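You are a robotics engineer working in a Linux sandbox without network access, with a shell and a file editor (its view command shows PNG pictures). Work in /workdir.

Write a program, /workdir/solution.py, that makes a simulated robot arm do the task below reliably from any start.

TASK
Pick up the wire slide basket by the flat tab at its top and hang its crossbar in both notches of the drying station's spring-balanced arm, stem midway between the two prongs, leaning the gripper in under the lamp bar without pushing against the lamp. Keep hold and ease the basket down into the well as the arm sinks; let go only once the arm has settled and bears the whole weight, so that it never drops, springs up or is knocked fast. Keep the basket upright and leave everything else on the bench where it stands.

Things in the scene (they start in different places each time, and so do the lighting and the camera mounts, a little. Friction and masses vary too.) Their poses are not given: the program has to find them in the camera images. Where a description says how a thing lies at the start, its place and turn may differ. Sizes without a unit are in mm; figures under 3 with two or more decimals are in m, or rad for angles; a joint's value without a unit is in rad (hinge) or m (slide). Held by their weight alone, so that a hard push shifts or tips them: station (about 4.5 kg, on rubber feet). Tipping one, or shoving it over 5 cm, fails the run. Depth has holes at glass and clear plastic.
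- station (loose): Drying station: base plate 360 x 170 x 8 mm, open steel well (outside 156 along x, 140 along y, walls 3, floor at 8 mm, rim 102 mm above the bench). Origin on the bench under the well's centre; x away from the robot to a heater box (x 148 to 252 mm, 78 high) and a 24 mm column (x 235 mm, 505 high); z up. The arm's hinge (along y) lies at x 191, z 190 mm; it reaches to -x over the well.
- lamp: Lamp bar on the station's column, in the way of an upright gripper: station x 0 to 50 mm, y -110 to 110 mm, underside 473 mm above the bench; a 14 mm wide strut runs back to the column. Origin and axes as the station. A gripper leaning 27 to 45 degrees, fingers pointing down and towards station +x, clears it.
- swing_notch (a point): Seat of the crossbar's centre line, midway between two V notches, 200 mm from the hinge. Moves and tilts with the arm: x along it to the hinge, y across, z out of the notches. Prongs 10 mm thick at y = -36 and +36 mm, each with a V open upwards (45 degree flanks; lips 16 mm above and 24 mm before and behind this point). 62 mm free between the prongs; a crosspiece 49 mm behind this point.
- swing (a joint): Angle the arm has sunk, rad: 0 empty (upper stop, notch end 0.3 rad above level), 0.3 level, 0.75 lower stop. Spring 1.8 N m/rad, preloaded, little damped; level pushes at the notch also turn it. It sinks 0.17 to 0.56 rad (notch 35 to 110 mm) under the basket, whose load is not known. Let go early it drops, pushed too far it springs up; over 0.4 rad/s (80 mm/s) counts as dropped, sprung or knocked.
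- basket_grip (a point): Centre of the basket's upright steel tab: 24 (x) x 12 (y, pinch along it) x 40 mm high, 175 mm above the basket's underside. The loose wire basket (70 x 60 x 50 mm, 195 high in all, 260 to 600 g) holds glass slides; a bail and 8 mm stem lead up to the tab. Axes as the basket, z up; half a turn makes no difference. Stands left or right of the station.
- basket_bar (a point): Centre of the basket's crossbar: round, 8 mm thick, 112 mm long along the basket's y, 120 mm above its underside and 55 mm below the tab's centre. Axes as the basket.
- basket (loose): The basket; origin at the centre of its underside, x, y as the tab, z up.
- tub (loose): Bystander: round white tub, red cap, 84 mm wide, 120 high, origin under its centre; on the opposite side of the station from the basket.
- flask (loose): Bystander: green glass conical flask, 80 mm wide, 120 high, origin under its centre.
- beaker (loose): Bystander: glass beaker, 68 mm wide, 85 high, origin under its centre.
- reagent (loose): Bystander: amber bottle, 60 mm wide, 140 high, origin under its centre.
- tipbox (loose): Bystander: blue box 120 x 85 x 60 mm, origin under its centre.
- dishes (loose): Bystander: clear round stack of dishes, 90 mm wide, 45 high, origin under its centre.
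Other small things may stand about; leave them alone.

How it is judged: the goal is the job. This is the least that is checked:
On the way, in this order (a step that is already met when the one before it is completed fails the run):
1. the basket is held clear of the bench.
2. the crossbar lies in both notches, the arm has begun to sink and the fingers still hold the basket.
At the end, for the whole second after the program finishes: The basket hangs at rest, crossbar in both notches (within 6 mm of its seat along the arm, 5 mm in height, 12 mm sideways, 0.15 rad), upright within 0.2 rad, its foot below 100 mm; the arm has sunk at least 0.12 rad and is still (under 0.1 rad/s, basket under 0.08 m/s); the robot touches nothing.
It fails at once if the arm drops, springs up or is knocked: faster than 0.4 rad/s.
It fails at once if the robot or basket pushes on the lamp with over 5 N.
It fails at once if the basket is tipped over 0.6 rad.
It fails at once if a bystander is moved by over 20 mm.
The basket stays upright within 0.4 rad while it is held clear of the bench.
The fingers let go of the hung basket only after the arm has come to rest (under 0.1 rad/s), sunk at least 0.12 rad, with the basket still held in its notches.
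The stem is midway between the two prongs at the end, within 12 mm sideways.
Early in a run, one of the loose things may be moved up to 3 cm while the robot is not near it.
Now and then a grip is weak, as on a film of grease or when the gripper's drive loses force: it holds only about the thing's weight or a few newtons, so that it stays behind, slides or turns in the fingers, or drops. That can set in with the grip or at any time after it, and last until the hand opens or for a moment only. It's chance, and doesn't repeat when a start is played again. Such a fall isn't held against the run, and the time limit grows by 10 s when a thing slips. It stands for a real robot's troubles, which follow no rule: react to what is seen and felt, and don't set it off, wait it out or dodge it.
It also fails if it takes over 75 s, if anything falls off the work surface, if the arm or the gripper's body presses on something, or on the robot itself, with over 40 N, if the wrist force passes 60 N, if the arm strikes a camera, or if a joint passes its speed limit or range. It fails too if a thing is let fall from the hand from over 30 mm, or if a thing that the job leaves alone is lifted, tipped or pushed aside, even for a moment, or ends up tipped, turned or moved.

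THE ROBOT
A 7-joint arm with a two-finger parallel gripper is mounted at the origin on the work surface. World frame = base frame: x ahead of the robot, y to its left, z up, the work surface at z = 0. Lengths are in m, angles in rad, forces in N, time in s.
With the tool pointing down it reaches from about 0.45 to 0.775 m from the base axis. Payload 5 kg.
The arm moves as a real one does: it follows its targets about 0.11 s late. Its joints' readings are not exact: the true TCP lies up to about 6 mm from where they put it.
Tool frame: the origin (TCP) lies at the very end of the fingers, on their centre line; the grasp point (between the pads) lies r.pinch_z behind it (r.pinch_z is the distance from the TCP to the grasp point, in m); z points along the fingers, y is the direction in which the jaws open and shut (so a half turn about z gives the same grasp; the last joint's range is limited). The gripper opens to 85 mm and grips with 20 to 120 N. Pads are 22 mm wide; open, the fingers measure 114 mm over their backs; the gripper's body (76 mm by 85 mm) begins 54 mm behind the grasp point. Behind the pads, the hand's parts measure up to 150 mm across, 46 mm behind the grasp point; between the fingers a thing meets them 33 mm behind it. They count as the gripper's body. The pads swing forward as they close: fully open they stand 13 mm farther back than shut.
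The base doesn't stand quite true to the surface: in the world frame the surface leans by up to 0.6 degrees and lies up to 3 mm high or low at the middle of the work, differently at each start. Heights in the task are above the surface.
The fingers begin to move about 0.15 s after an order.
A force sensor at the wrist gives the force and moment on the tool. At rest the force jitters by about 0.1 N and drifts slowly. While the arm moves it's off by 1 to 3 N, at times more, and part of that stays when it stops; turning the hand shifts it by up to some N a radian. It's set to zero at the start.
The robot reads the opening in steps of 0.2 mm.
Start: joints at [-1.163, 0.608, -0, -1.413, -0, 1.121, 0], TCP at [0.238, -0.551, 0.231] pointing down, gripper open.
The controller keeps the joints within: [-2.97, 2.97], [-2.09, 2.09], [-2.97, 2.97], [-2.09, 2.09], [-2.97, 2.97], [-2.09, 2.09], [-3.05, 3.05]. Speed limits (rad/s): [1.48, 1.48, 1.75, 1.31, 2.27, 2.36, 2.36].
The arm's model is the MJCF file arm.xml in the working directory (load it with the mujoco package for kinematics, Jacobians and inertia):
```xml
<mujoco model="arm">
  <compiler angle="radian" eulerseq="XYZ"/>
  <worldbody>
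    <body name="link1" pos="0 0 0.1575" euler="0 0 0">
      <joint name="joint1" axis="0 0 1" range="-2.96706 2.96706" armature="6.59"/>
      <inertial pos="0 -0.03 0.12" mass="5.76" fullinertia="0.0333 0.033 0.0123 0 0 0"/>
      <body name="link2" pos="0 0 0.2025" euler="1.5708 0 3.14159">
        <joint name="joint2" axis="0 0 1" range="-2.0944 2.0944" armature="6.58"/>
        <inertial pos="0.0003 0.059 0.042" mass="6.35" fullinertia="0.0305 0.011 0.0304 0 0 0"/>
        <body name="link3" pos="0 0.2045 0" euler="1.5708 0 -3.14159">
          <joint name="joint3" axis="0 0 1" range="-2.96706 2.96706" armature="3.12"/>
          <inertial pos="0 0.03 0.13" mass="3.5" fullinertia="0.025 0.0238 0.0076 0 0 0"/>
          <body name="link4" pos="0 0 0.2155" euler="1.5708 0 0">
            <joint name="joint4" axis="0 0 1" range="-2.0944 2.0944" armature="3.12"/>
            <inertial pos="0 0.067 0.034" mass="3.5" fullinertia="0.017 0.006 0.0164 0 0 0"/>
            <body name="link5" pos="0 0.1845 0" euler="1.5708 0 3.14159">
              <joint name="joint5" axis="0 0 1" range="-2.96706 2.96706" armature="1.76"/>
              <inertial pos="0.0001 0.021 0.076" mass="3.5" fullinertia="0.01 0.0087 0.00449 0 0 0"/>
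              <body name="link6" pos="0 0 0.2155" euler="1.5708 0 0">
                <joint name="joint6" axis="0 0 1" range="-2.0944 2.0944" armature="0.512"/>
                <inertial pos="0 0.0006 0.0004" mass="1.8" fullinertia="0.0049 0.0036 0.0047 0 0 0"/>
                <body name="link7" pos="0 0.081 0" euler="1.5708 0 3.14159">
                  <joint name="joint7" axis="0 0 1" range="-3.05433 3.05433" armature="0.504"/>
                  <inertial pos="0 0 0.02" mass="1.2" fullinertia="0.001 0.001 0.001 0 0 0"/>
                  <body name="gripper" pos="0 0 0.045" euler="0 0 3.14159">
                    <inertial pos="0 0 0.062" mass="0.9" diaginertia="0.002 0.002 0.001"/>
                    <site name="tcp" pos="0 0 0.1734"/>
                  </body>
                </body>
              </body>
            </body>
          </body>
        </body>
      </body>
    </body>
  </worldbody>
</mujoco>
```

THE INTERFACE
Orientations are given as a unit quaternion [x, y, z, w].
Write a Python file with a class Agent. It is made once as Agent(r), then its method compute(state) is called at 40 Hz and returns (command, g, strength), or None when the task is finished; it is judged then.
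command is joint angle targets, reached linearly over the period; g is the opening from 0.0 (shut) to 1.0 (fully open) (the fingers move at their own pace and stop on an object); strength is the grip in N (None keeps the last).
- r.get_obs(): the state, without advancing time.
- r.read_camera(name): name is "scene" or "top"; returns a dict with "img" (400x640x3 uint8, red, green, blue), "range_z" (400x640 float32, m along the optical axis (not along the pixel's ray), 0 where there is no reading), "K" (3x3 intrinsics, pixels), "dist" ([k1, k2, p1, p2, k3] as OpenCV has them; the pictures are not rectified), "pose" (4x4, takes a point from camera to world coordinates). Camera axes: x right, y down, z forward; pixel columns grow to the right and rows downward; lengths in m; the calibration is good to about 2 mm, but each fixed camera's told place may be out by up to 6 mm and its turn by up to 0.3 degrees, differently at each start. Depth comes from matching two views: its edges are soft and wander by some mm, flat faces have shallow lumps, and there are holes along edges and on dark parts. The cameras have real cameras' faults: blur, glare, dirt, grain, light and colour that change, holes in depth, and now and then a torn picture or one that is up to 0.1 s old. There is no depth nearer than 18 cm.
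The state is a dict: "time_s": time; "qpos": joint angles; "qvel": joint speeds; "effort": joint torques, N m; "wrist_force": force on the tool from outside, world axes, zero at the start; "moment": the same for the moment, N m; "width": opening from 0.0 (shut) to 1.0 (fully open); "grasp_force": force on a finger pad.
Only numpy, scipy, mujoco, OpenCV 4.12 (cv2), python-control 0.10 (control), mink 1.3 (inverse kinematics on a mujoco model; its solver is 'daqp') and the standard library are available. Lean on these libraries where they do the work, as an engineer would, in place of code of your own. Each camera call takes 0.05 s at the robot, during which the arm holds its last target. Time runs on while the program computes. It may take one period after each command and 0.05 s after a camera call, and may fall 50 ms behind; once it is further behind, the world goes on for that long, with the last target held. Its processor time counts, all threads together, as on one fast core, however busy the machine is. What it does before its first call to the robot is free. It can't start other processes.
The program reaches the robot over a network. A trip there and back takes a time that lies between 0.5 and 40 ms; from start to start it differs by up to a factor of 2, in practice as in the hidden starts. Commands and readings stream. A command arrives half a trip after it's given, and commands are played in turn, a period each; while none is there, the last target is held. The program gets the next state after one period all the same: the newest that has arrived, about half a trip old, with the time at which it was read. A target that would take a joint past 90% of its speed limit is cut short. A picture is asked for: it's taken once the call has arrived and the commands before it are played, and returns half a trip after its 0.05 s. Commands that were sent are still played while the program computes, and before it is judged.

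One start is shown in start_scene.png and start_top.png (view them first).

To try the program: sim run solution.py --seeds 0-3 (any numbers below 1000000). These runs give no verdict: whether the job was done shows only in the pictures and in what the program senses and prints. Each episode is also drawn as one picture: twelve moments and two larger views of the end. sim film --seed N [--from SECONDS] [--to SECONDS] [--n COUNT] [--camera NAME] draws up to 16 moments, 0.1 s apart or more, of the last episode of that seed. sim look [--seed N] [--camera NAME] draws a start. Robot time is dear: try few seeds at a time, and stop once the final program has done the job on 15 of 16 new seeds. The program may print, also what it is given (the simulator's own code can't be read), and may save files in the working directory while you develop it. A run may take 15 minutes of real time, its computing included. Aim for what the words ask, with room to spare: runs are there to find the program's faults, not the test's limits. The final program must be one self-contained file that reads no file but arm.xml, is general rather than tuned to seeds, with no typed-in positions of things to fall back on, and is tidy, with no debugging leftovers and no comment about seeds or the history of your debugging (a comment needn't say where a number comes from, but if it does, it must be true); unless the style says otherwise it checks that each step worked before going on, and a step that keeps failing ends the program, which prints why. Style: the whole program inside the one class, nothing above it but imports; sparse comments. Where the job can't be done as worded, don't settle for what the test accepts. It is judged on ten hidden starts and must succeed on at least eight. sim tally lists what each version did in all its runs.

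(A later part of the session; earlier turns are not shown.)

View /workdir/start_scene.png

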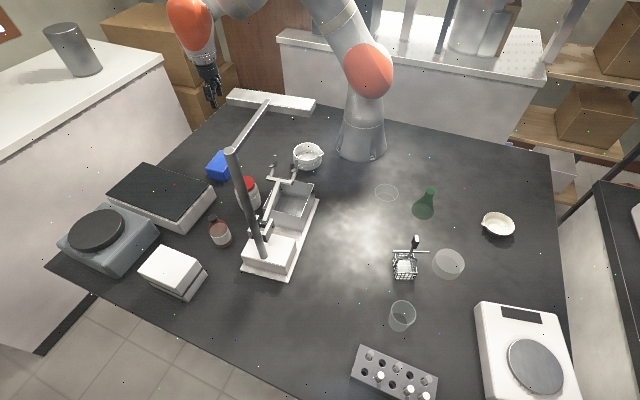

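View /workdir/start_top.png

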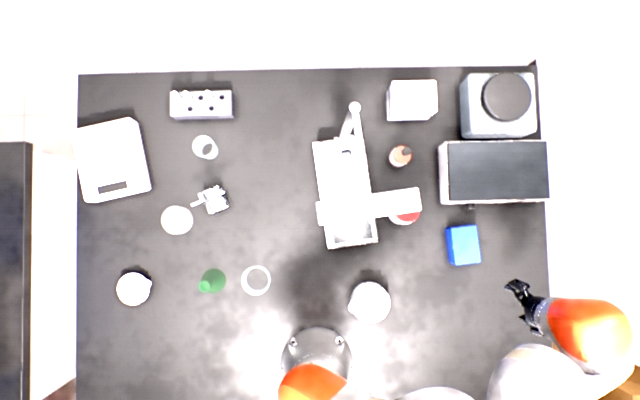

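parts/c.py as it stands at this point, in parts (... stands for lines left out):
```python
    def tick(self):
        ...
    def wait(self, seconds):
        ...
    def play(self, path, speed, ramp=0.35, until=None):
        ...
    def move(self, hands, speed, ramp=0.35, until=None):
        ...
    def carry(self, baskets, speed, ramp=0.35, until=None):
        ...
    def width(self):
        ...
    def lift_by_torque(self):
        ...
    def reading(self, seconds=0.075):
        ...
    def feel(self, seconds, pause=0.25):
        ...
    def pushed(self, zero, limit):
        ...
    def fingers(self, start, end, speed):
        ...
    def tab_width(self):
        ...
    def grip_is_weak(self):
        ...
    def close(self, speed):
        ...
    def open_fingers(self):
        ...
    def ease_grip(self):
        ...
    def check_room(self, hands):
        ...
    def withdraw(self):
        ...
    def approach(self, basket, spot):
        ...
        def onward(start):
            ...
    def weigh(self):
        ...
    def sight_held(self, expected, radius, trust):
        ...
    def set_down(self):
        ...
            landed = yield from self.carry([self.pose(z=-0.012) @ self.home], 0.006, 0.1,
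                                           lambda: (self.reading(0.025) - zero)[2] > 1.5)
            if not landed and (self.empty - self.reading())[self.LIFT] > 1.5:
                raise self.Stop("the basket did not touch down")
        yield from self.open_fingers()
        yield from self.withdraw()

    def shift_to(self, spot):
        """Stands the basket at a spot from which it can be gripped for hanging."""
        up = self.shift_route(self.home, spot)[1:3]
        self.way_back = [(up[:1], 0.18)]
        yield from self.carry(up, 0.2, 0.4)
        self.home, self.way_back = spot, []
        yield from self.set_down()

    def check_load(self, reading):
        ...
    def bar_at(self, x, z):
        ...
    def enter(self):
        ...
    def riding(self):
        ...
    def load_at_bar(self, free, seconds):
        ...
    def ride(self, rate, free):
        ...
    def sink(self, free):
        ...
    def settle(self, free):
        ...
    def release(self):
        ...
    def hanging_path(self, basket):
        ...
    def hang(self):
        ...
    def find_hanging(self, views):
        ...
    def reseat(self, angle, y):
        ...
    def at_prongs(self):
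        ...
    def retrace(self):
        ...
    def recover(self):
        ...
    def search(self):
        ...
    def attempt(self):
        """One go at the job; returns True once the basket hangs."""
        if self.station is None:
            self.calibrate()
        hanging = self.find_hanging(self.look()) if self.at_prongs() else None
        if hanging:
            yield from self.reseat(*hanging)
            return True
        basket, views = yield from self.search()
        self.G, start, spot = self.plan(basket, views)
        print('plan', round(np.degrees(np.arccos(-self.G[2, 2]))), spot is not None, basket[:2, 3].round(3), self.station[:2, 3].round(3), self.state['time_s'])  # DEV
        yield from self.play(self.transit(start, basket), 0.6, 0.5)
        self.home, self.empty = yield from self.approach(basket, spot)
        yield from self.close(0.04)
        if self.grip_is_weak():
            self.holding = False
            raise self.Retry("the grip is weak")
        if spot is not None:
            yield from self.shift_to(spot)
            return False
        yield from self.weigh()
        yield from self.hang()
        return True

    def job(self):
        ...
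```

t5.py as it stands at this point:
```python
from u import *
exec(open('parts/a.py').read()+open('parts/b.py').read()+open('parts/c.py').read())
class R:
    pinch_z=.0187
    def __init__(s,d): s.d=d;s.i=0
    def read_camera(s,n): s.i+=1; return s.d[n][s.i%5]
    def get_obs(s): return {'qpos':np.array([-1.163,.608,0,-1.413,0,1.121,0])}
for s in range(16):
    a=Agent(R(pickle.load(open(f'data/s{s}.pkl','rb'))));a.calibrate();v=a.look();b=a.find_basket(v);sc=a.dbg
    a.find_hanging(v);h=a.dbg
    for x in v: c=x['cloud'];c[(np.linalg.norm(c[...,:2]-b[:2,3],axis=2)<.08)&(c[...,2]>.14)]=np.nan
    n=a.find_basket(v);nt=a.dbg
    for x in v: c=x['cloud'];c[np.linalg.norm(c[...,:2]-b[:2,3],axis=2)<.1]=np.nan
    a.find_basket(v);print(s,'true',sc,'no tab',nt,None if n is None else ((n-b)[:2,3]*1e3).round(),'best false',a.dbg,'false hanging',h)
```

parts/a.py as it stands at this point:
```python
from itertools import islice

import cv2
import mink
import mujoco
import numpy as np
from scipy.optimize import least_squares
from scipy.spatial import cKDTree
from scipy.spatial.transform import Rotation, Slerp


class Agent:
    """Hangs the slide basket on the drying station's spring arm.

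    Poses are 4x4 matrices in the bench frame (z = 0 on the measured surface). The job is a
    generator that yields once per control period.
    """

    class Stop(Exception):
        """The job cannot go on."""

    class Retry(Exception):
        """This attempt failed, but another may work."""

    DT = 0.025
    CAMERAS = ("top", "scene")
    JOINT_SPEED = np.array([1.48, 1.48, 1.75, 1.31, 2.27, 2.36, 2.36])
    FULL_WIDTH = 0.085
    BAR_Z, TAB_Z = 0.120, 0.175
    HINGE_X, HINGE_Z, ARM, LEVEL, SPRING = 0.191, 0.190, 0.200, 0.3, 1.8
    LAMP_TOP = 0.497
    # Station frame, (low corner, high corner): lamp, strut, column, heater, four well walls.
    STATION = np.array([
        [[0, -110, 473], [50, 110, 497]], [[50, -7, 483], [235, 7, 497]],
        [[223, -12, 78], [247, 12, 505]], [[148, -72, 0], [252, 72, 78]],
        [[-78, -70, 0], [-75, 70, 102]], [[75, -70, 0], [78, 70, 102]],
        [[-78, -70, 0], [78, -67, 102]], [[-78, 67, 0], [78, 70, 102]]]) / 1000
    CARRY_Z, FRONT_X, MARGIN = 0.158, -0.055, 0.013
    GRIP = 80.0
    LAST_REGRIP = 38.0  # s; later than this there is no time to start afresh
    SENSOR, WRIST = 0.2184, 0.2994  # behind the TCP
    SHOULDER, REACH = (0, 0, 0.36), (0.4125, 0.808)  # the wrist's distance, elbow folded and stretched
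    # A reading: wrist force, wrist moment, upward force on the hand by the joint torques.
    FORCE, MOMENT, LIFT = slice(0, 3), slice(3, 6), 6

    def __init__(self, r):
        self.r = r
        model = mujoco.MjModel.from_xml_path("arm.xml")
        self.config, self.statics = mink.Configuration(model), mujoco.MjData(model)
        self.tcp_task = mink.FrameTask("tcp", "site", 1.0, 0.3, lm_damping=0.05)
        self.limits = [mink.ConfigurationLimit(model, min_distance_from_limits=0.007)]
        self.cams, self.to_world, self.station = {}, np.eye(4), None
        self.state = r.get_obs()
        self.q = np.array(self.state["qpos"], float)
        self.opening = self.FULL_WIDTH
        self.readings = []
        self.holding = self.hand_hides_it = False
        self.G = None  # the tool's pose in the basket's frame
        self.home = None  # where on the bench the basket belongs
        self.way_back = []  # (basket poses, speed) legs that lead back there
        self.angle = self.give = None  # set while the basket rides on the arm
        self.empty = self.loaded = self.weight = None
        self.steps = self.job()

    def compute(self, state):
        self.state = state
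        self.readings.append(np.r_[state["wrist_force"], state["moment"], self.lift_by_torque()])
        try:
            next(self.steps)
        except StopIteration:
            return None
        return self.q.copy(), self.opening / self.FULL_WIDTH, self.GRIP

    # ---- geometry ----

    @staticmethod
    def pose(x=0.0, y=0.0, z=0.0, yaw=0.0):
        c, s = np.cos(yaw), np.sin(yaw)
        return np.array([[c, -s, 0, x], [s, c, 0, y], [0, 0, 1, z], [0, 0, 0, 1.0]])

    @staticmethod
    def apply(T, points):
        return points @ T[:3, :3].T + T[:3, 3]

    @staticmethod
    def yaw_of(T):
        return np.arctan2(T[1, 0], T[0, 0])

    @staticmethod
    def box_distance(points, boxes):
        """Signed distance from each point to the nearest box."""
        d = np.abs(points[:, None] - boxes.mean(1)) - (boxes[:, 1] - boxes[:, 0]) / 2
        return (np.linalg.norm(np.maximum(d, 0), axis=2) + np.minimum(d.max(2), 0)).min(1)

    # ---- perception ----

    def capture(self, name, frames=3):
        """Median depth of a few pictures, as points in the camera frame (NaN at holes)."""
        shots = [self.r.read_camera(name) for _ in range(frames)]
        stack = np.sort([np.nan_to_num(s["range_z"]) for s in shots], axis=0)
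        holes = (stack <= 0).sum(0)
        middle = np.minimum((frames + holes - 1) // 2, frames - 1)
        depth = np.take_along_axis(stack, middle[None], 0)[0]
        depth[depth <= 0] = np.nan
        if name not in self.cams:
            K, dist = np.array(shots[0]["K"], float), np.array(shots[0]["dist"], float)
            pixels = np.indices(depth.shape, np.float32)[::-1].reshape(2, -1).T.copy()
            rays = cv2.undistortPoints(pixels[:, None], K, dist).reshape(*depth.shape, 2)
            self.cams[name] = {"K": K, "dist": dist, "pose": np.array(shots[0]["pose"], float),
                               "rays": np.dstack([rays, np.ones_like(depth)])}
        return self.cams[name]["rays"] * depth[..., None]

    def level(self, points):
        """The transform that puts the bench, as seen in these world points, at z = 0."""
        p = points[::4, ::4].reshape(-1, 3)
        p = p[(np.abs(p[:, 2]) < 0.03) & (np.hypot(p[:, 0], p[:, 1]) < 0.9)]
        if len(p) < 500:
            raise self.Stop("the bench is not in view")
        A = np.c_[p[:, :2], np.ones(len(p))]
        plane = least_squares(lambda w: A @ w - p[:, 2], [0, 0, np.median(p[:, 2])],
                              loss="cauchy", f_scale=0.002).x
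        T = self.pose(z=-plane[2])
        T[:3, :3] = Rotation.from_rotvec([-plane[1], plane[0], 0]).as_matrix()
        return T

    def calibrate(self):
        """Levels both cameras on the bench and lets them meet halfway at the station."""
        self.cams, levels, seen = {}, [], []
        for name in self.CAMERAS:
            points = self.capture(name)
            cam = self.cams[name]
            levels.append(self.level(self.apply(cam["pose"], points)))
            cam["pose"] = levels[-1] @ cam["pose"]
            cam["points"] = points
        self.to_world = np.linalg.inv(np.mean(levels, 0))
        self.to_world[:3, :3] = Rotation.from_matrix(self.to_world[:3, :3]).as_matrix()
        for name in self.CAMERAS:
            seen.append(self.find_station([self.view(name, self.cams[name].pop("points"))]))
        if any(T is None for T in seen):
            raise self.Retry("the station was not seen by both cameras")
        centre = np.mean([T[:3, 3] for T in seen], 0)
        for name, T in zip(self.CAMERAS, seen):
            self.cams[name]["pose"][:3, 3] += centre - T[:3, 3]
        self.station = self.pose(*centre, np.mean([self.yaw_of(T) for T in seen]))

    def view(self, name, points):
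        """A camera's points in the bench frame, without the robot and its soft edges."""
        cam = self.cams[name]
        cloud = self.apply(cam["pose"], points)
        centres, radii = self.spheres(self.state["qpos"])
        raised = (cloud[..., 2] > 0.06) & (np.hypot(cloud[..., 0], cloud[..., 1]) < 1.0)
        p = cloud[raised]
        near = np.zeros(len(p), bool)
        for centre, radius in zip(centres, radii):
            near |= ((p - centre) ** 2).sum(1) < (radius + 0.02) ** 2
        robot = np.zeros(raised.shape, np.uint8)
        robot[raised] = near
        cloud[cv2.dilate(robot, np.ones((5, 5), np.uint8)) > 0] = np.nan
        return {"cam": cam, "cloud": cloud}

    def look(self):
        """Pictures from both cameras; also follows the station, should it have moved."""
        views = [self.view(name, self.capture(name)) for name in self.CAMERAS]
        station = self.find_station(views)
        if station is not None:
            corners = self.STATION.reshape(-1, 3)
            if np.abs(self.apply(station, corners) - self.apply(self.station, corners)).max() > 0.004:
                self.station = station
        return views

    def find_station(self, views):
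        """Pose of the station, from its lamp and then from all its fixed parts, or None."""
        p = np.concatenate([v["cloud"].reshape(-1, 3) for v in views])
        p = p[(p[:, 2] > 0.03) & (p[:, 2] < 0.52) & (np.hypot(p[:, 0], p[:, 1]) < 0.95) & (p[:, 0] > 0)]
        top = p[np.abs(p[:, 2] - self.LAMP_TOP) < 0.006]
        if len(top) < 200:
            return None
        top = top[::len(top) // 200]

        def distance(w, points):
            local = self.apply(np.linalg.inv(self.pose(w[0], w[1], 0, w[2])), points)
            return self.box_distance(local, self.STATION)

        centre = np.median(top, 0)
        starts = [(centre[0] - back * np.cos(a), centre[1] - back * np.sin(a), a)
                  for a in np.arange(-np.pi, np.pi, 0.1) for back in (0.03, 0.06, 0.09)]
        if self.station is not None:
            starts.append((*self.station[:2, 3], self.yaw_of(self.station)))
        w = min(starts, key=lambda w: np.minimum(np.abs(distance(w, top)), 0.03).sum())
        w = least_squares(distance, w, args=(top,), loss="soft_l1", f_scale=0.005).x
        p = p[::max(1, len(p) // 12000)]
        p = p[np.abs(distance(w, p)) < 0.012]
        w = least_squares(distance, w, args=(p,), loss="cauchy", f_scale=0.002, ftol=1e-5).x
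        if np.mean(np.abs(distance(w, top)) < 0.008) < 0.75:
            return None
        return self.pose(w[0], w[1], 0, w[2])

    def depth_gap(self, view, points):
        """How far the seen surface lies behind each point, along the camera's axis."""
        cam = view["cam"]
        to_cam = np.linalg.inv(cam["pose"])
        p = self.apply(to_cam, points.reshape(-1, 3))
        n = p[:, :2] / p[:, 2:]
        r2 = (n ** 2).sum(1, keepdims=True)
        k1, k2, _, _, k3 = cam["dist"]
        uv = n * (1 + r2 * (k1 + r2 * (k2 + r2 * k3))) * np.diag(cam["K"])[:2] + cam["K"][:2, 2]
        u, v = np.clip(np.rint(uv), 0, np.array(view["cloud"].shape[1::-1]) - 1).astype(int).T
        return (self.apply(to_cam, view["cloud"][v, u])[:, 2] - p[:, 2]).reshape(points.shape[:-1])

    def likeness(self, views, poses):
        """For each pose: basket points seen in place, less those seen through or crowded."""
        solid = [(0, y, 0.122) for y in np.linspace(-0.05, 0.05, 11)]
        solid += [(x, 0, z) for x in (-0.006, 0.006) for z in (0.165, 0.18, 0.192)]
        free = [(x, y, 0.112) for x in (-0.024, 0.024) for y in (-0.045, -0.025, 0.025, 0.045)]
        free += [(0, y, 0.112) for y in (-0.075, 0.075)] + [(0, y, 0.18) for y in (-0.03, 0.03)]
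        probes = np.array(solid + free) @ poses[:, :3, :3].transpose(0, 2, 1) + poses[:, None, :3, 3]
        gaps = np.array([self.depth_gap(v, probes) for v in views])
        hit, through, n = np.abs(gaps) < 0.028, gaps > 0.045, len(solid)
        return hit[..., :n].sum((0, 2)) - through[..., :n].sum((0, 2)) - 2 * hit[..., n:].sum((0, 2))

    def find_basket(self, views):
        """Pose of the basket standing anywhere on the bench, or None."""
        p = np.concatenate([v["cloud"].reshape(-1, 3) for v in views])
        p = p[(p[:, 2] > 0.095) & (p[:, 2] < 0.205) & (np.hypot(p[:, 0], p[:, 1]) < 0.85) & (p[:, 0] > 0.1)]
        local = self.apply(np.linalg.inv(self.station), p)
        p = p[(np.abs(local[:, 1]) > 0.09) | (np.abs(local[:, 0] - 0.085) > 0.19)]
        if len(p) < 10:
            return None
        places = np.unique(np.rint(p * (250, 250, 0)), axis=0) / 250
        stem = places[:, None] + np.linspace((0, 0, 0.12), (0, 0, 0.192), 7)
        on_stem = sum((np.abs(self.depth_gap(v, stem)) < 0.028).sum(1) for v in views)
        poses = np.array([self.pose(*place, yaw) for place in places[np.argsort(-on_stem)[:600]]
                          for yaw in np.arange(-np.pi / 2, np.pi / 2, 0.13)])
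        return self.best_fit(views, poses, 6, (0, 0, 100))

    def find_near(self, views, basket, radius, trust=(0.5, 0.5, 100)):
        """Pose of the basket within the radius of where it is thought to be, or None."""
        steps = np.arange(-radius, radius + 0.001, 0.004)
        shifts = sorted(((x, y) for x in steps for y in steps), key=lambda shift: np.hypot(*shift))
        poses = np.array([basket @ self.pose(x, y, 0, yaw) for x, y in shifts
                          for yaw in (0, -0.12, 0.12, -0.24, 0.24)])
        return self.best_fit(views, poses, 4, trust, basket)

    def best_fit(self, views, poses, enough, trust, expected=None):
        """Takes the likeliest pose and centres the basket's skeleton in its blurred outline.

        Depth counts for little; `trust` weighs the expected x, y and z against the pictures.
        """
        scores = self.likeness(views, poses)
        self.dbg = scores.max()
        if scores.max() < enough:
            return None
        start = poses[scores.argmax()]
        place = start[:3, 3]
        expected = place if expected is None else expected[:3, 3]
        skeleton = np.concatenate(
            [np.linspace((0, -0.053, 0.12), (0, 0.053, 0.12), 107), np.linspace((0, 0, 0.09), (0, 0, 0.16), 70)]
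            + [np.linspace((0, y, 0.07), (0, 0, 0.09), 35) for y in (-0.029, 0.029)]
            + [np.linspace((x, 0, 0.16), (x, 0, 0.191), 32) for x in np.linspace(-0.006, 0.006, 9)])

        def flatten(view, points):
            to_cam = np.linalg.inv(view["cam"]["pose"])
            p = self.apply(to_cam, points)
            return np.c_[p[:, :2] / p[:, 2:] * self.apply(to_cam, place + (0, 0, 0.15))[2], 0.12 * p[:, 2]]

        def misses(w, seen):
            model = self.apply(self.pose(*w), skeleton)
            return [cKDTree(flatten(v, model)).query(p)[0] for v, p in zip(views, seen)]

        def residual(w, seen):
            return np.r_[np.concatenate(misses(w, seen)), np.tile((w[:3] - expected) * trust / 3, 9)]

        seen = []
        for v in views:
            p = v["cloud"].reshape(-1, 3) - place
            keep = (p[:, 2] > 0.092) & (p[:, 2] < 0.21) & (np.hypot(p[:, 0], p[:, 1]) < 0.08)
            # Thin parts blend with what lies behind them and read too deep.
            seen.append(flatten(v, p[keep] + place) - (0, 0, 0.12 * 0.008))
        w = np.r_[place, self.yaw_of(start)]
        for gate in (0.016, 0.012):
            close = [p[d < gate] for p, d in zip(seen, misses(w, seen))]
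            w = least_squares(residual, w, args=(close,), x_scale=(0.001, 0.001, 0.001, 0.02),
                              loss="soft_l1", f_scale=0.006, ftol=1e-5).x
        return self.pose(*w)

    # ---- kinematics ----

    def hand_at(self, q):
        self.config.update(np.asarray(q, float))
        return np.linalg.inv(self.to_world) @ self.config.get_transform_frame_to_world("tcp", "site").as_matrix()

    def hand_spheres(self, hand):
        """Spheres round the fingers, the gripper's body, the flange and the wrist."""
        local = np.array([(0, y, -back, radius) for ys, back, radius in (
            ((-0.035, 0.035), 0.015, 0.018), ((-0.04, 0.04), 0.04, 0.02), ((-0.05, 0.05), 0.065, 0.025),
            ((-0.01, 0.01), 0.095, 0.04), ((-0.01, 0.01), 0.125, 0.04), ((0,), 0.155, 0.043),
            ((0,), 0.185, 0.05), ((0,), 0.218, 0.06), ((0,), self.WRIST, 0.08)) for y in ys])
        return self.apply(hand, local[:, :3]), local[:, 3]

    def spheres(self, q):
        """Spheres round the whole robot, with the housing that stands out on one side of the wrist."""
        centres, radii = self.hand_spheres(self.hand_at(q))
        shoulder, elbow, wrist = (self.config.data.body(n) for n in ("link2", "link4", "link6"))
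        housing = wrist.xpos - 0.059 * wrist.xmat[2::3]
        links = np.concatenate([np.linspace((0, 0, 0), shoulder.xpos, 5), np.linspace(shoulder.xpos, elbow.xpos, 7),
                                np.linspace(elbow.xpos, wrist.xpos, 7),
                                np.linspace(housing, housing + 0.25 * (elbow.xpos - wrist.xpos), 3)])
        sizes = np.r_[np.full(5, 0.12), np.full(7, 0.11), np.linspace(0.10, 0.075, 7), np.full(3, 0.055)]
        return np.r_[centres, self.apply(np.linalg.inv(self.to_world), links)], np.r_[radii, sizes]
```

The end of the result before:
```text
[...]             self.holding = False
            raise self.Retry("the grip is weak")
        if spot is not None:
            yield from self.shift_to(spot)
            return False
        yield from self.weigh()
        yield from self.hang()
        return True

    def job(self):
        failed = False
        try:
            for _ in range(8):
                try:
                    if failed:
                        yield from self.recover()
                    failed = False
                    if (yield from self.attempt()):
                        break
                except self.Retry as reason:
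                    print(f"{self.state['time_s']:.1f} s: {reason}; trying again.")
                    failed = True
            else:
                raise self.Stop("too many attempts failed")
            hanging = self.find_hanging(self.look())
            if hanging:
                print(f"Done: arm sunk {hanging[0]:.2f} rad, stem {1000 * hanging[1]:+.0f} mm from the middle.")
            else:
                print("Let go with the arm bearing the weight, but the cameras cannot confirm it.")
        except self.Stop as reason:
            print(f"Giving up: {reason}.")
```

```bash
cd /workdir && cat parts/b.py
```

```bash
cd /workdir && sed -n 1,175p parts/c.py; python aud.py 708834
```

View /workdir/pics/film_79_211.png

```text

    def solve(self, hand, q, steps=4):
        """Joint angles near q that put the tool at this pose, or None."""
        target = self.to_world @ hand
        self.tcp_task.set_target(mink.SE3.from_matrix(target))
        self.config.update(np.asarray(q, float))
        for _ in range(steps):
            dq = mink.solve_ik(self.config, [self.tcp_task], 1.0, "daqp", damping=2e-5, limits=self.limits)
            self.config.integrate_inplace(dq, 1.0)
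            error = self.tcp_task.compute_error(self.config)
            if np.linalg.norm(error) < 5e-5:
                break
        good = np.linalg.norm(error[:3]) < 0.001 and np.linalg.norm(error[3:]) < 0.005
        return self.config.q if good else None

    @staticmethod
    def between(poses, step):
        """Poses along the straight lines through the given ones."""
        out = [poses[0]]
        for a, b in zip(poses, poses[1:]):
            turns = Rotation.from_matrix([a[:3, :3], b[:3, :3]])
            length = np.linalg.norm(b[:3, 3] - a[:3, 3]) + 0.2 * (turns[0].inv() * turns[1]).magnitude()
            share = np.linspace(0, 1, int(length / step) + 2)[1:]
            line = a + share[:, None, None] * (b - a)
            line[:, :3, :3] = Slerp([0, 1], turns)(share).as_matrix()
            out.extend(line)
        return out

    def track(self, hands, q, step=0.01):
        """Joint path through the tool poses, starting from q, or None."""
        path = [q]
        for hand in self.between(hands, step):
            q = self.solve(hand, q, 12)
            if q is None or np.abs(q - path[-1]).max() > 40 * step:
                return None
            path.append(q)
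        return np.array(path)

    # ---- planning ----

    def grasp(self, turn, lean):
        """Tool pose in the basket's frame: fingers lean towards +x turned by `turn`."""
        tilt = self.pose()
        tilt[:3, :3] = Rotation.from_euler("y", np.pi - lean).as_matrix()
        return self.pose(z=self.TAB_Z + 0.003, yaw=turn) @ tilt @ self.pose(z=self.r.pinch_z)

    def hung(self, angle):
        """Pose of the basket on the arm sunk by this angle; below zero, straight above the notches."""
        slope = max(angle, 0) - self.LEVEL
        height = self.HINGE_Z - self.ARM * (np.sin(slope) + min(angle, 0))
        return self.station @ self.pose(self.HINGE_X - self.ARM * np.cos(slope), 0, height - self.BAR_Z)

    def standoff(self, hand, up=0.06):
        return self.pose(z=up) @ hand @ self.pose(z=-0.035)

    def lifted(self, basket):
        return self.pose(basket[0, 3], basket[1, 3], self.CARRY_Z, self.yaw_of(basket))

    def side_of(self, basket):
        return np.sign(self.apply(np.linalg.inv(self.station), basket[:3, 3])[1])

    def front(self, G, y=0.0):
        """Basket pose before the prongs, turned so that a sideways wrist stays far enough out."""
        return self.station @ self.pose(self.FRONT_X, y, self.CARRY_Z, 0.2 * G[1, 2])

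    def carry_route(self, basket, G):
        """Basket poses up from the bench and round to the front of the prongs."""
        x, y = self.apply(np.linalg.inv(self.station), basket[:3, 3])[:2]
        corner = [self.front(G, y)] if x > self.FRONT_X else []
        return [basket, self.lifted(basket)] + corner + [self.front(G)]

    def hang_route(self, G):
        over = self.station @ self.pose(-0.005, 0, self.CARRY_Z)
        return [self.front(G), over] + [self.hung(a) for a in (0, 0.3, 0.6)]

    def room(self, hands, slack=0.0):
        """Least spare distance along a path, to the station and to the ends of the arm's reach."""
        hands = np.array(self.between(hands, 0.03))
        centres, radii = self.hand_spheres(np.eye(4))
        centres = np.c_[centres, np.ones(len(radii))]
        points = np.einsum("nij,kj->nki", (np.linalg.inv(self.station) @ hands)[:, :3], centres)
        gap = self.box_distance(points.reshape(-1, 3), self.STATION).reshape(len(hands), -1) - radii
        reach = np.linalg.norm((self.to_world @ hands @ centres[-1])[:, :3] - self.SHOULDER, axis=1)
        return min(gap.min(), reach.min() - self.REACH[0] + slack, self.REACH[1] - reach.max() + slack)

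    def reach_for(self, hands, berth):
        """(start configuration, half turn or none) to run through the tool poses, or None.

        Out over the bench the whole arm must stay `berth` away from the station.
        """
        found = []
        wrist = self.apply(hands[0], np.array([0, 0, -self.WRIST]))
        bearing = np.arctan2(wrist[1], wrist[0])
        across = hands[0][:2, 2] @ (-np.sin(bearing), np.cos(bearing))
        to_station = np.linalg.inv(self.station)
        for swivel, twist in ((0.0, across), (across, 0.0)):
            seed = [bearing - 0.4 * swivel, 0.6, swivel, -1.5, twist, 0.8 + abs(across), 0]
            flip = self.pose(yaw=np.pi * (self.hand_at(seed)[:3, 1] @ hands[0][:3, 1] < 0))
            q = self.solve(hands[0] @ flip, seed, 25)
            path = None if q is None else self.track([h @ flip for h in hands], q, 0.025)
            if path is None:
                continue
            gaps = np.array([self.clearance([p], self.STATION) for p in path])
            outside = np.array([abs((to_station @ self.hand_at(p))[1, 3]) > 0.13 for p in path])
            if np.any(gaps < np.where(outside, berth, berth / 2)):
                continue
            bend = np.abs(path[:, 5])
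            strain = max(bend.max() - 1.9, 0) + max(0.25 - bend.min(), 0) + 5 * max(0.04 - gaps.min(), 0)
            found.append((np.abs(np.diff(path, axis=0)).sum() + abs(q[2]) + 20 * strain, q, flip))
        return min(found, key=lambda f: f[0])[1:] if found else None

    def clearance(self, path, boxes):
        to_station = np.linalg.inv(self.station)
        return min((self.box_distance(self.apply(to_station, c), boxes) - r).min()
                   for c, r in map(self.spheres, path))

    def can_move(self, hands):
        """Whether the arm can go through these tool poses from where it is, clear of the station."""
        path = self.track([self.hand_at(self.q)] + hands, self.q)
        return path is not None and self.clearance(path, self.STATION) > 0.005

    def lamp_grasps(self, side):
        """Sets of (grasp, spare distance) with room under the lamp, in order of preference.

        The tab is pinched flat, leaning forward, wherever the elbow can fold enough for that.
        At a station too near the base it is pinched by its edges, leaning in from the side.
        """
        flat = [self.grasp(0.0, lean) for lean in np.radians(np.arange(20, 41, 1.5))]
        edge = [self.grasp(-side * np.pi / 2, lean) for lean in np.radians([63, 66, 69])]
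        rated = [[(G, self.room([T @ G for T in self.hang_route(G)])) for G in kind] for kind in (flat, edge)]
        tiers = [[item for item in kind if item[1] > margin]
                 for margin in (self.MARGIN, self.MARGIN / 3) for kind in rated]
        return [tier for tier in tiers if tier]

    def hanging_grasps(self, basket, grasps):
        """Those grasps that also have room to fetch the basket, with their paths, the best first."""
        ranked = []
        for G, spare in grasps:
            hands = [self.standoff(basket @ G)] + [T @ G for T in self.carry_route(basket, G)]
            fetch = self.room(hands, 0.009)
            if fetch > min(spare - 1e-6, self.MARGIN):
                merit = min(spare, fetch + 0.005, 0.028) - 0.001 * G[2, 2]
                ranked.append((merit, G, hands + [T @ G for T in self.hang_route(G)]))
        return [item[1:] for item in sorted(ranked, key=lambda item: -item[0])]

    def is_free(self, views, spot, basket):
        """Whether bare bench is seen all round the spot, the basket's own place aside."""
        disc = np.mgrid[-0.08:0.081:0.008, -0.08:0.081:0.008, 0:1].reshape(3, -1).T
        disc = disc[np.linalg.norm(disc, axis=1) < 0.08] + spot[:3, 3]
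        bare = np.any([np.abs(self.depth_gap(v, disc)) < 0.008 for v in views], 0)
        return np.mean(bare | (np.linalg.norm(disc - basket[:3, 3], axis=1) < 0.065)) > 0.97

    def spots(self, basket, views, grasps, berth):
        """Free places on the bench from which the basket can be hung, the nearest first."""
        side = self.side_of(basket)
        places = [self.station @ self.pose(x, side * y) for x in (-0.08, -0.02, 0.04, 0.1) for y in (0.2, 0.26, 0.32)]
        places.sort(key=lambda T: np.linalg.norm(T[:3, 3] - basket[:3, 3]))
        places.insert(0, self.pose(*basket[:3, 3], self.yaw_of(self.station)))
        for place in (T for T in places if self.is_free(views, T, basket)):
            for turn in (0.0, 0.4 * side, 0.8 * side, -0.4 * side):
                spot = place @ self.pose(yaw=turn)
                # The spot must still serve if the basket lands a little off it.
                nearby = (spot @ self.pose(x, y) for x in (-0.01, 0.01) for y in (-0.01, 0.01))
                onward = self.hanging_grasps(spot, grasps)
                if (onward and all(self.hanging_grasps(T, grasps) for T in nearby)
                        and self.reach_for(onward[0][1], berth + 0.003)):
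                    yield spot

    def shift_route(self, basket, spot):
        height = 0.04 if np.linalg.norm((spot - basket)[:3, 3]) < 0.035 else self.CARRY_Z
        return [basket, self.pose(z=height) @ basket, self.pose(z=height) @ spot, spot]

    def plan(self, basket, views):
        """Returns (grasp, start configuration, spot); a spot means: set down there and regrip."""
        side = self.side_of(basket)
        movers = [self.grasp(0.0, lean) for lean in np.radians([15, 0, 30])]
        movers += [self.grasp(-side * np.pi / 2, lean) for lean in np.radians([25, 45])]
        movers += [self.grasp(0.0, lean) for lean in np.radians([42, -15])]
        tiers = self.lamp_grasps(side)
        for berth in (0.026, 0.014):
            usable = [G for G in movers if self.reach_for([self.standoff(basket @ G), basket @ G], berth)]
            for grasps in tiers:
                for G, hands in self.hanging_grasps(basket, grasps)[:4]:
                    found = self.reach_for(hands, berth)
                    if found:
                        return G @ found[1], found[0], None
                for spot in islice(self.spots(basket, views, grasps, berth), 5 if usable else 0):
                    for G in usable:
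                        hands = [T @ G for T in self.shift_route(basket, spot)]
                        hands = [self.standoff(hands[0])] + hands + [self.standoff(hands[-1])]
                        found = self.room(hands, 0.005) > self.MARGIN and self.reach_for(hands, berth)
                        if found:
                            return G @ found[1], found[0], spot
        raise self.Stop("no grasp leaves room to reach both the basket and the notches")

    @staticmethod
    def folded(q):
        """The arm drawn in over its base, hand down, facing the same way."""
        return np.array([q[0] + 0.4 * q[2], -0.1, 0, -1.95, 0, 1.29, q[6]])

    def transit(self, goal, basket):
        """Joint path of the empty hand to the goal, clear of the station and the basket."""
        at = self.apply(np.linalg.inv(self.station), basket[:3, 3])
        boxes = np.r_[self.STATION, [[(-0.03, -0.045, 0.1), (0.2, 0.045, 0.28)],
                                     [at + (-0.02, -0.02, 0), at + (0.02, 0.02, 0.195)]]]
        best = (0.008, None)
        outward = np.eye(7)[0] * 0.4 * self.side_of(basket)
        folded = [self.folded(self.q), self.folded(goal)]
        above = goal - (0, 0.25, 0, 0, 0, 0, 0)
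        for via in ([], [above], folded[1:], folded, folded + [above],
                    [folded[0], folded[1] + outward, above + outward]):
            corners = [self.q] + via + [goal]
            path = np.concatenate([np.linspace(a, b, int(np.abs(b - a).max() / 0.06) + 2)
                                   for a, b in zip(corners, corners[1:])])
            lowest = min((c[:, 2] - r).min() for c, r in (self.hand_spheres(self.hand_at(q)) for q in path))
            spare = min(self.clearance(path, boxes), lowest - 0.15)
            if spare > min(0.04, self.clearance([goal, self.q], boxes) - 0.004):
                return path
            best = max(best, (spare, path), key=lambda item: item[0])
        if best[1] is None:
            raise self.Stop("no free way to the basket")
        return best[1]
```

```text

    # ---- motion and touch ----

    def tick(self):
        yield
        if self.holding and self.width() < 0.006:
            self.holding = False
            raise self.Retry("the basket slipped out of the fingers")

    def wait(self, seconds):
        for _ in range(round(seconds / self.DT)):
            yield from self.tick()

    def play(self, path, speed, ramp=0.35, until=None):
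        """Runs along a joint path; returns True if `until` cut it short."""
        points = np.array([self.hand_at(q)[:3, 3] for q in path])
        turns = (np.abs(np.diff(path, axis=0)) / self.JOINT_SPEED).max(1) / min(0.65, 2.5 * speed + 0.1)
        spans = np.maximum(np.linalg.norm(np.diff(points, axis=0), axis=1) / speed, turns)
        times = np.r_[0, np.cumsum(spans + 1e-6)]
        window = np.hanning(round(ramp / self.DT) + 2)[1:-1]
        clock = np.arange(1 - len(window), times[-1] / self.DT + len(window)) * self.DT
        smooth = [np.convolve(np.interp(clock, times, joint), window / window.sum(), "valid") for joint in path.T]
        for q in np.transpose(smooth):
            if until and until():
                # The targets run ahead of the arm: draw them back to where it is.
                for self.q in np.linspace(self.q, self.state["qpos"], 2 + round(speed / 0.02))[1:]:
                    yield from self.tick()
                return True
            self.q = q
            yield from self.tick()
        return False

    def move(self, hands, speed, ramp=0.35, until=None):
        path = self.track([self.hand_at(self.q)] + list(hands), self.q)
        if path is None:
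            raise self.Retry("a move is out of reach")
        return (yield from self.play(path, speed, ramp, until))

    def carry(self, baskets, speed, ramp=0.35, until=None):
        return (yield from self.move([T @ self.G for T in baskets], speed, ramp, until))

    def width(self):
        return self.state["width"] * self.FULL_WIDTH

    def lift_by_torque(self):
        """Upward force on the hand by the joint torques; at rest far steadier than the wrist sensor."""
        model, data = self.config.model, self.statics
        data.qpos[:] = self.state["qpos"]
        mujoco.mj_forward(model, data)
        tcp = data.site("tcp")
        crossbar = tcp.xpos - self.r.pinch_z * tcp.xmat[2::3] - (0, 0, self.TAB_Z - self.BAR_Z)
        jacobian = np.zeros((3, model.nv))
        mujoco.mj_jac(model, data, jacobian, None, crossbar, model.body("gripper").id)
        return np.linalg.lstsq(jacobian.T, data.qfrc_bias - self.state["effort"], rcond=None)[0][2]

    def reading(self, seconds=0.075):
        """Recent mean reading, with the force in the station's axes and the moment in the tool's."""
        mean = np.mean(self.readings[-round(seconds / self.DT):], 0)
        tool = self.hand_at(self.state["qpos"])[:3, :3]
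        return np.r_[mean[self.FORCE] @ self.station[:3, :3], mean[self.MOMENT] @ tool, mean[self.LIFT]]

    def feel(self, seconds, pause=0.25):
        yield from self.wait(pause + seconds)
        return self.reading(seconds)

    def pushed(self, zero, limit):
        return lambda: np.linalg.norm((self.reading() - zero)[self.FORCE]) > limit

    def fingers(self, start, end, speed):
        for self.opening in np.linspace(start, end, int(abs(end - start) / speed / self.DT) + 2):
            yield from self.tick()

    def tab_width(self):
        return 0.012 + 0.012 * abs(self.G[0, 1])

    def grip_is_weak(self):
        return self.state["grasp_force"] < self.GRIP / 2

    def close(self, speed):
        """Pinches the tab and checks its width."""
        yield from self.fingers(self.opening, self.tab_width() + 0.022, 0.1)
        yield from self.fingers(self.opening, self.tab_width() - 0.003, speed)
        self.opening = 0.0
        yield from self.wait(0.4)
        if abs(self.width() - self.tab_width()) > 0.004:
            raise self.Retry("the fingers missed the tab")
        self.holding = True

    def open_fingers(self):
        self.holding, width = False, self.width()
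        yield from self.fingers(max(width, self.opening), width + 0.035, 0.07)
        yield from self.wait(0.2)
        if self.width() < width + 0.02:
            raise self.Stop("the fingers did not open")

    def ease_grip(self):
        """Lets the pad force die away, so that any load left on the hand slides off slowly."""
        softness = 2.1e-5 if self.tab_width() < 0.018 else 3.0e-5  # m/s of opening per N
        self.holding, self.opening = False, self.width()
        start = last = self.state["time_s"]
        loose = 0
        while loose < 6 and last < start + 7:
            now, force = self.state["time_s"], self.state["grasp_force"]
            creep = 2e-6 * np.exp((now - start) / 1.3)
            self.opening += (force * softness * (1 if force > 3 else 0.5) + creep) * min(now - last, 0.15)
            last, loose = now, loose + 1 if force < 0.05 else 0
            yield
        yield from self.fingers(self.opening, self.opening + 0.001, 0.002)

    # ---- the job ----

    def check_room(self, hands):
        if not self.can_move(hands):
            raise self.Retry("things have moved and this grasp has no room left")

    def withdraw(self):
        """Takes the open hand up off the tab, tipping the wrist away from the lamp if that is near."""
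        self.opening, hand = self.FULL_WIDTH, self.hand_at(self.q)
        options = []
        for tip in (0.0, 0.12, 0.24):
            tipped = hand.copy()
            away = Rotation.from_rotvec(-tip * self.side_of(hand) * self.station[:3, 0])
            tipped[:3, :3] = away.as_matrix() @ hand[:3, :3]
            path = self.track([hand, tipped, self.standoff(tipped)], self.q)
            if path is not None:
                options.append((min(self.clearance(path[len(path) // 3:], self.STATION), 0.012), path))
        if not options:
            raise self.Stop("the hand cannot be taken off the basket")
        yield from self.play(max(options, key=lambda option: option[0])[1], 0.15)

    def approach(self, basket, spot):
        """Puts the open fingers round the tab; returns the basket's pose and the empty reading."""
        def onward(start):
            return self.hanging_path(start) if spot is None else [T @ self.G for T in self.shift_route(start, spot)]

        self.opening, doubted = self.FULL_WIDTH, None
        for _ in range(3):
            yield from self.wait(0.2)
            seen = self.find_near(self.look(), basket, 0.04)
            if seen is not None:
                basket = seen
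            elif not self.hand_hides_it:
                # If a fresh search finds it and it vanishes again, the hand is in the cameras' way.
                self.hand_hides_it = True
                raise self.Retry("the basket is hidden or has moved")
            hand, zero = basket @ self.G, (yield from self.feel(0.1, 0))
            route = [self.standoff(hand), self.pose(z=0.03) @ hand, hand]
            self.check_room(route + onward(basket))
            if not (yield from self.move(route, 0.08, 0.4, self.pushed(zero, 5))):
                yield from self.wait(0.15)
                seen = self.find_near(self.look(), basket, 0.036)
                confirmed = doubted is not None and np.linalg.norm((doubted - basket)[:3, 3]) < 0.004
                if seen is None or confirmed or np.linalg.norm((seen - basket)[:3, 3]) < 0.006:
                    self.check_room(onward(basket))
                    self.opening = self.tab_width() + 0.04
                    empty = yield from self.feel(0.6, 0.1)
                    if np.linalg.norm((empty - zero)[self.MOMENT]) < 0.06:
                        return basket, empty
                doubted = basket
            print("The basket is not where the fingers expected it; looking again.")
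            yield from self.withdraw()
        raise self.Retry("the fingers could not be put round the tab")

    def weigh(self):
        """Lifts the basket just clear of the bench, weighs it and sights it."""
        low = self.pose(z=0.02) @ self.home
        yield from self.carry([low], 0.04)
        self.loaded = yield from self.feel(0.6, 0.35)
        change = self.empty - self.loaded
        self.weight = change[self.LIFT]
        print('WEIGH', change[[6, 2]].round(2))  # DEV
        if not 2.2 < self.weight < 6.3 or abs(change[2] - self.weight) > 1.2:
            raise self.Retry(f"a weight of {self.weight:.1f} N is not the basket's")
        self.sight_held(low, 0.024, (1, 1, 100))
        self.check_load(self.loaded)
708834 min clear wrist/-z/+z/model [44.5 44.4 67.1 21.9] at 7.8 approach link force when near 1.6
```

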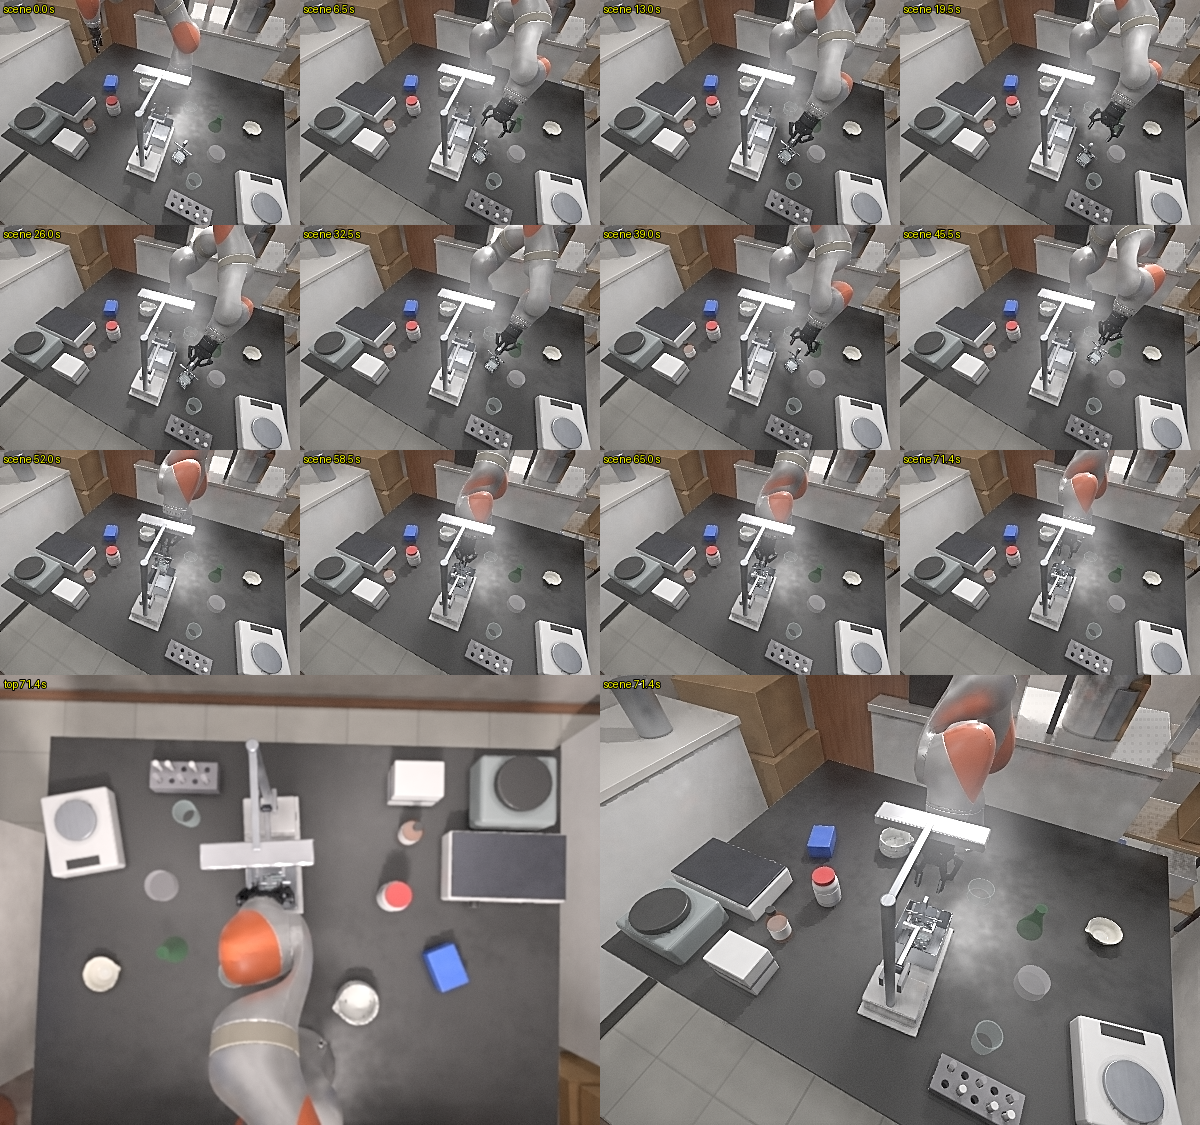

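```bash
cd /workdir && python - <<'E'
import re
c=open('parts/c.py').read()
old='''    def shift_to(self, spot):
        """Stands the basket at a spot from which it can be gripped for hanging."""
'''
new='''    def revised(self, spot, views):
        """A spot that suits the station's new place and the grasp already taken."""
        for grasps in self.lamp_grasps(self.side_of(self.home))[:1]:
            for other in islice(self.spots(self.home, views, grasps, self.BERTHS[0]), 3):
                if self.can_move([T @ self.G for T in self.shift_route(self.home, other)]):
                    return other
        return spot

'''+old
assert old in c
c=c.replace(old,new)
i=c.index('        self.G, start, spot = self.plan(basket, views)')
print(c[i-200:i+900])
open('parts/c.py','w').write(c)
b=open('parts/b.py').read()
b=b.replace('for berth in (0.026, 0.014):','for berth in self.BERTHS:')
open('parts/b.py','w').write(b)
a=open('parts/a.py').read()
a=a.replace("    GRIP = 80.0\n","    BERTHS = (0.026, 0.014)  # arm to station: wanted, and accepted if nothing else will do\n    GRIP = 80.0\n")
open('parts/a.py','w').write(a)
E
```

```text
 self.find_hanging(self.look()) if self.at_prongs() else None
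        if hanging:
            yield from self.reseat(*hanging)
            return True
        basket, views = yield from self.search()
        self.G, start, spot = self.plan(basket, views)
        print('plan', round(np.degrees(np.arccos(-self.G[2, 2]))), spot is not None, basket[:2, 3].round(3), self.station[:2, 3].round(3), self.state['time_s'])  # DEV
        yield from self.play(self.transit(start, basket), 0.6, 0.5)
        self.home, self.empty = yield from self.approach(basket, spot)
        yield from self.close(0.04)
        if self.grip_is_weak():
            self.holding = False
            raise self.Retry("the grip is weak")
        if spot is not None:
            yield from self.shift_to(spot)
            return False
        yield from self.weigh()
        yield from self.hang()
        return True

    def job(self):
        failed = False
        try:
            for _ in range(8):
                try:
                    if failed:
                        yield from self.recover()
```

```bash
cd /workdir && python - <<'E'
c=open('parts/c.py').read()
c=c.replace('''        self.G, start, spot = self.plan(basket, views)
''','''        self.G, start, spot = self.plan(basket, views)
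        station = self.station
''')
c=c.replace('''        self.home, self.empty = yield from self.approach(basket, spot)
''','''        self.home, self.empty = yield from self.approach(basket, spot)
        if spot is not None and self.station is not station:
            spot = self.revised(spot, views)
''')
open('parts/c.py','w').write(c)
E
cat parts/{a,b,c,log}.py > dev.py && sim run dev.py --seeds 211 2>&1 | tail -20;  sim run dev.py --seeds 101 2>&1 | tail -20
```

```text
seed 211: ran (57.79 s, 3.75 s of it while the program computed)
  peaks (forces smoothed over 0.04 s; joint_speed as a share of its limit): {'wrist_N': 7.98, 'joint_speed': 0.65}
  printed:
    key 708834
    plan 42 True [0.636 0.241] [0.555 0.067] 1.0667
    setdown 0.04 [-0.1 -4.3  0.8]
    plan 26 False [0.628 0.279] [0.545 0.078] 19.8167
    WEIGH [5.87 6.19]
    sight [-0.3 -6.   0. ] 9
    sight [-0.9  2.1  1.7] 11
    left 0.14 [-0.01 -0.45  0.18] [0.014 0.022 0.024] 0.516 [0.8 0.2 3.5 3.4]
    left 0.03 [ 0.28  0.2  -0.13] [-0.023  0.016  0.004] 0.502 [0.7 0.2 3.5 3.4]
    52.3 s: let go with +0.04 N of 5.87 N left on the hand.
    Done: arm sunk 0.51 rad, stem +1 mm from the middle.
seed 211 drawn, picture: /workdir/pics/film_80_211.png
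1 run
seed 101: ran (62.63 s, 4.68 s of it while the program computed)
  peaks (forces smoothed over 0.04 s; joint_speed as a share of its limit): {'wrist_N': 10.07, 'joint_speed': 0.65}
  printed:
    key 385737
    plan 25 True [ 0.555 -0.3  ] [ 0.511 -0.089] 1.1333
    The basket is not where the fingers expected it; looking again.
    The basket is not where the fingers expected it; looking again.
    setdown 0.04 [ 0.2 -0.8 -2.4]
    plan 66 False [ 0.439 -0.292] [ 0.511 -0.089] 27.9583
    WEIGH [5.21 5.38]
    sight [ 0.3 -2.3 -0. ] 7
    sight [ 1.  -0.2 -2.2] 9
    left -0.03 [-0.36  0.11 -0.11] [-0.011 -0.003  0.013] 0.435 [ 0.7 -0.1  0.7  6.5]
    57.2 s: let go with +0.19 N of 5.21 N left on the hand.
    Done: arm sunk 0.45 rad, stem +3 mm from the middle.
seed 101 drawn, picture: /workdir/pics/film_81_101.png
1 run
```

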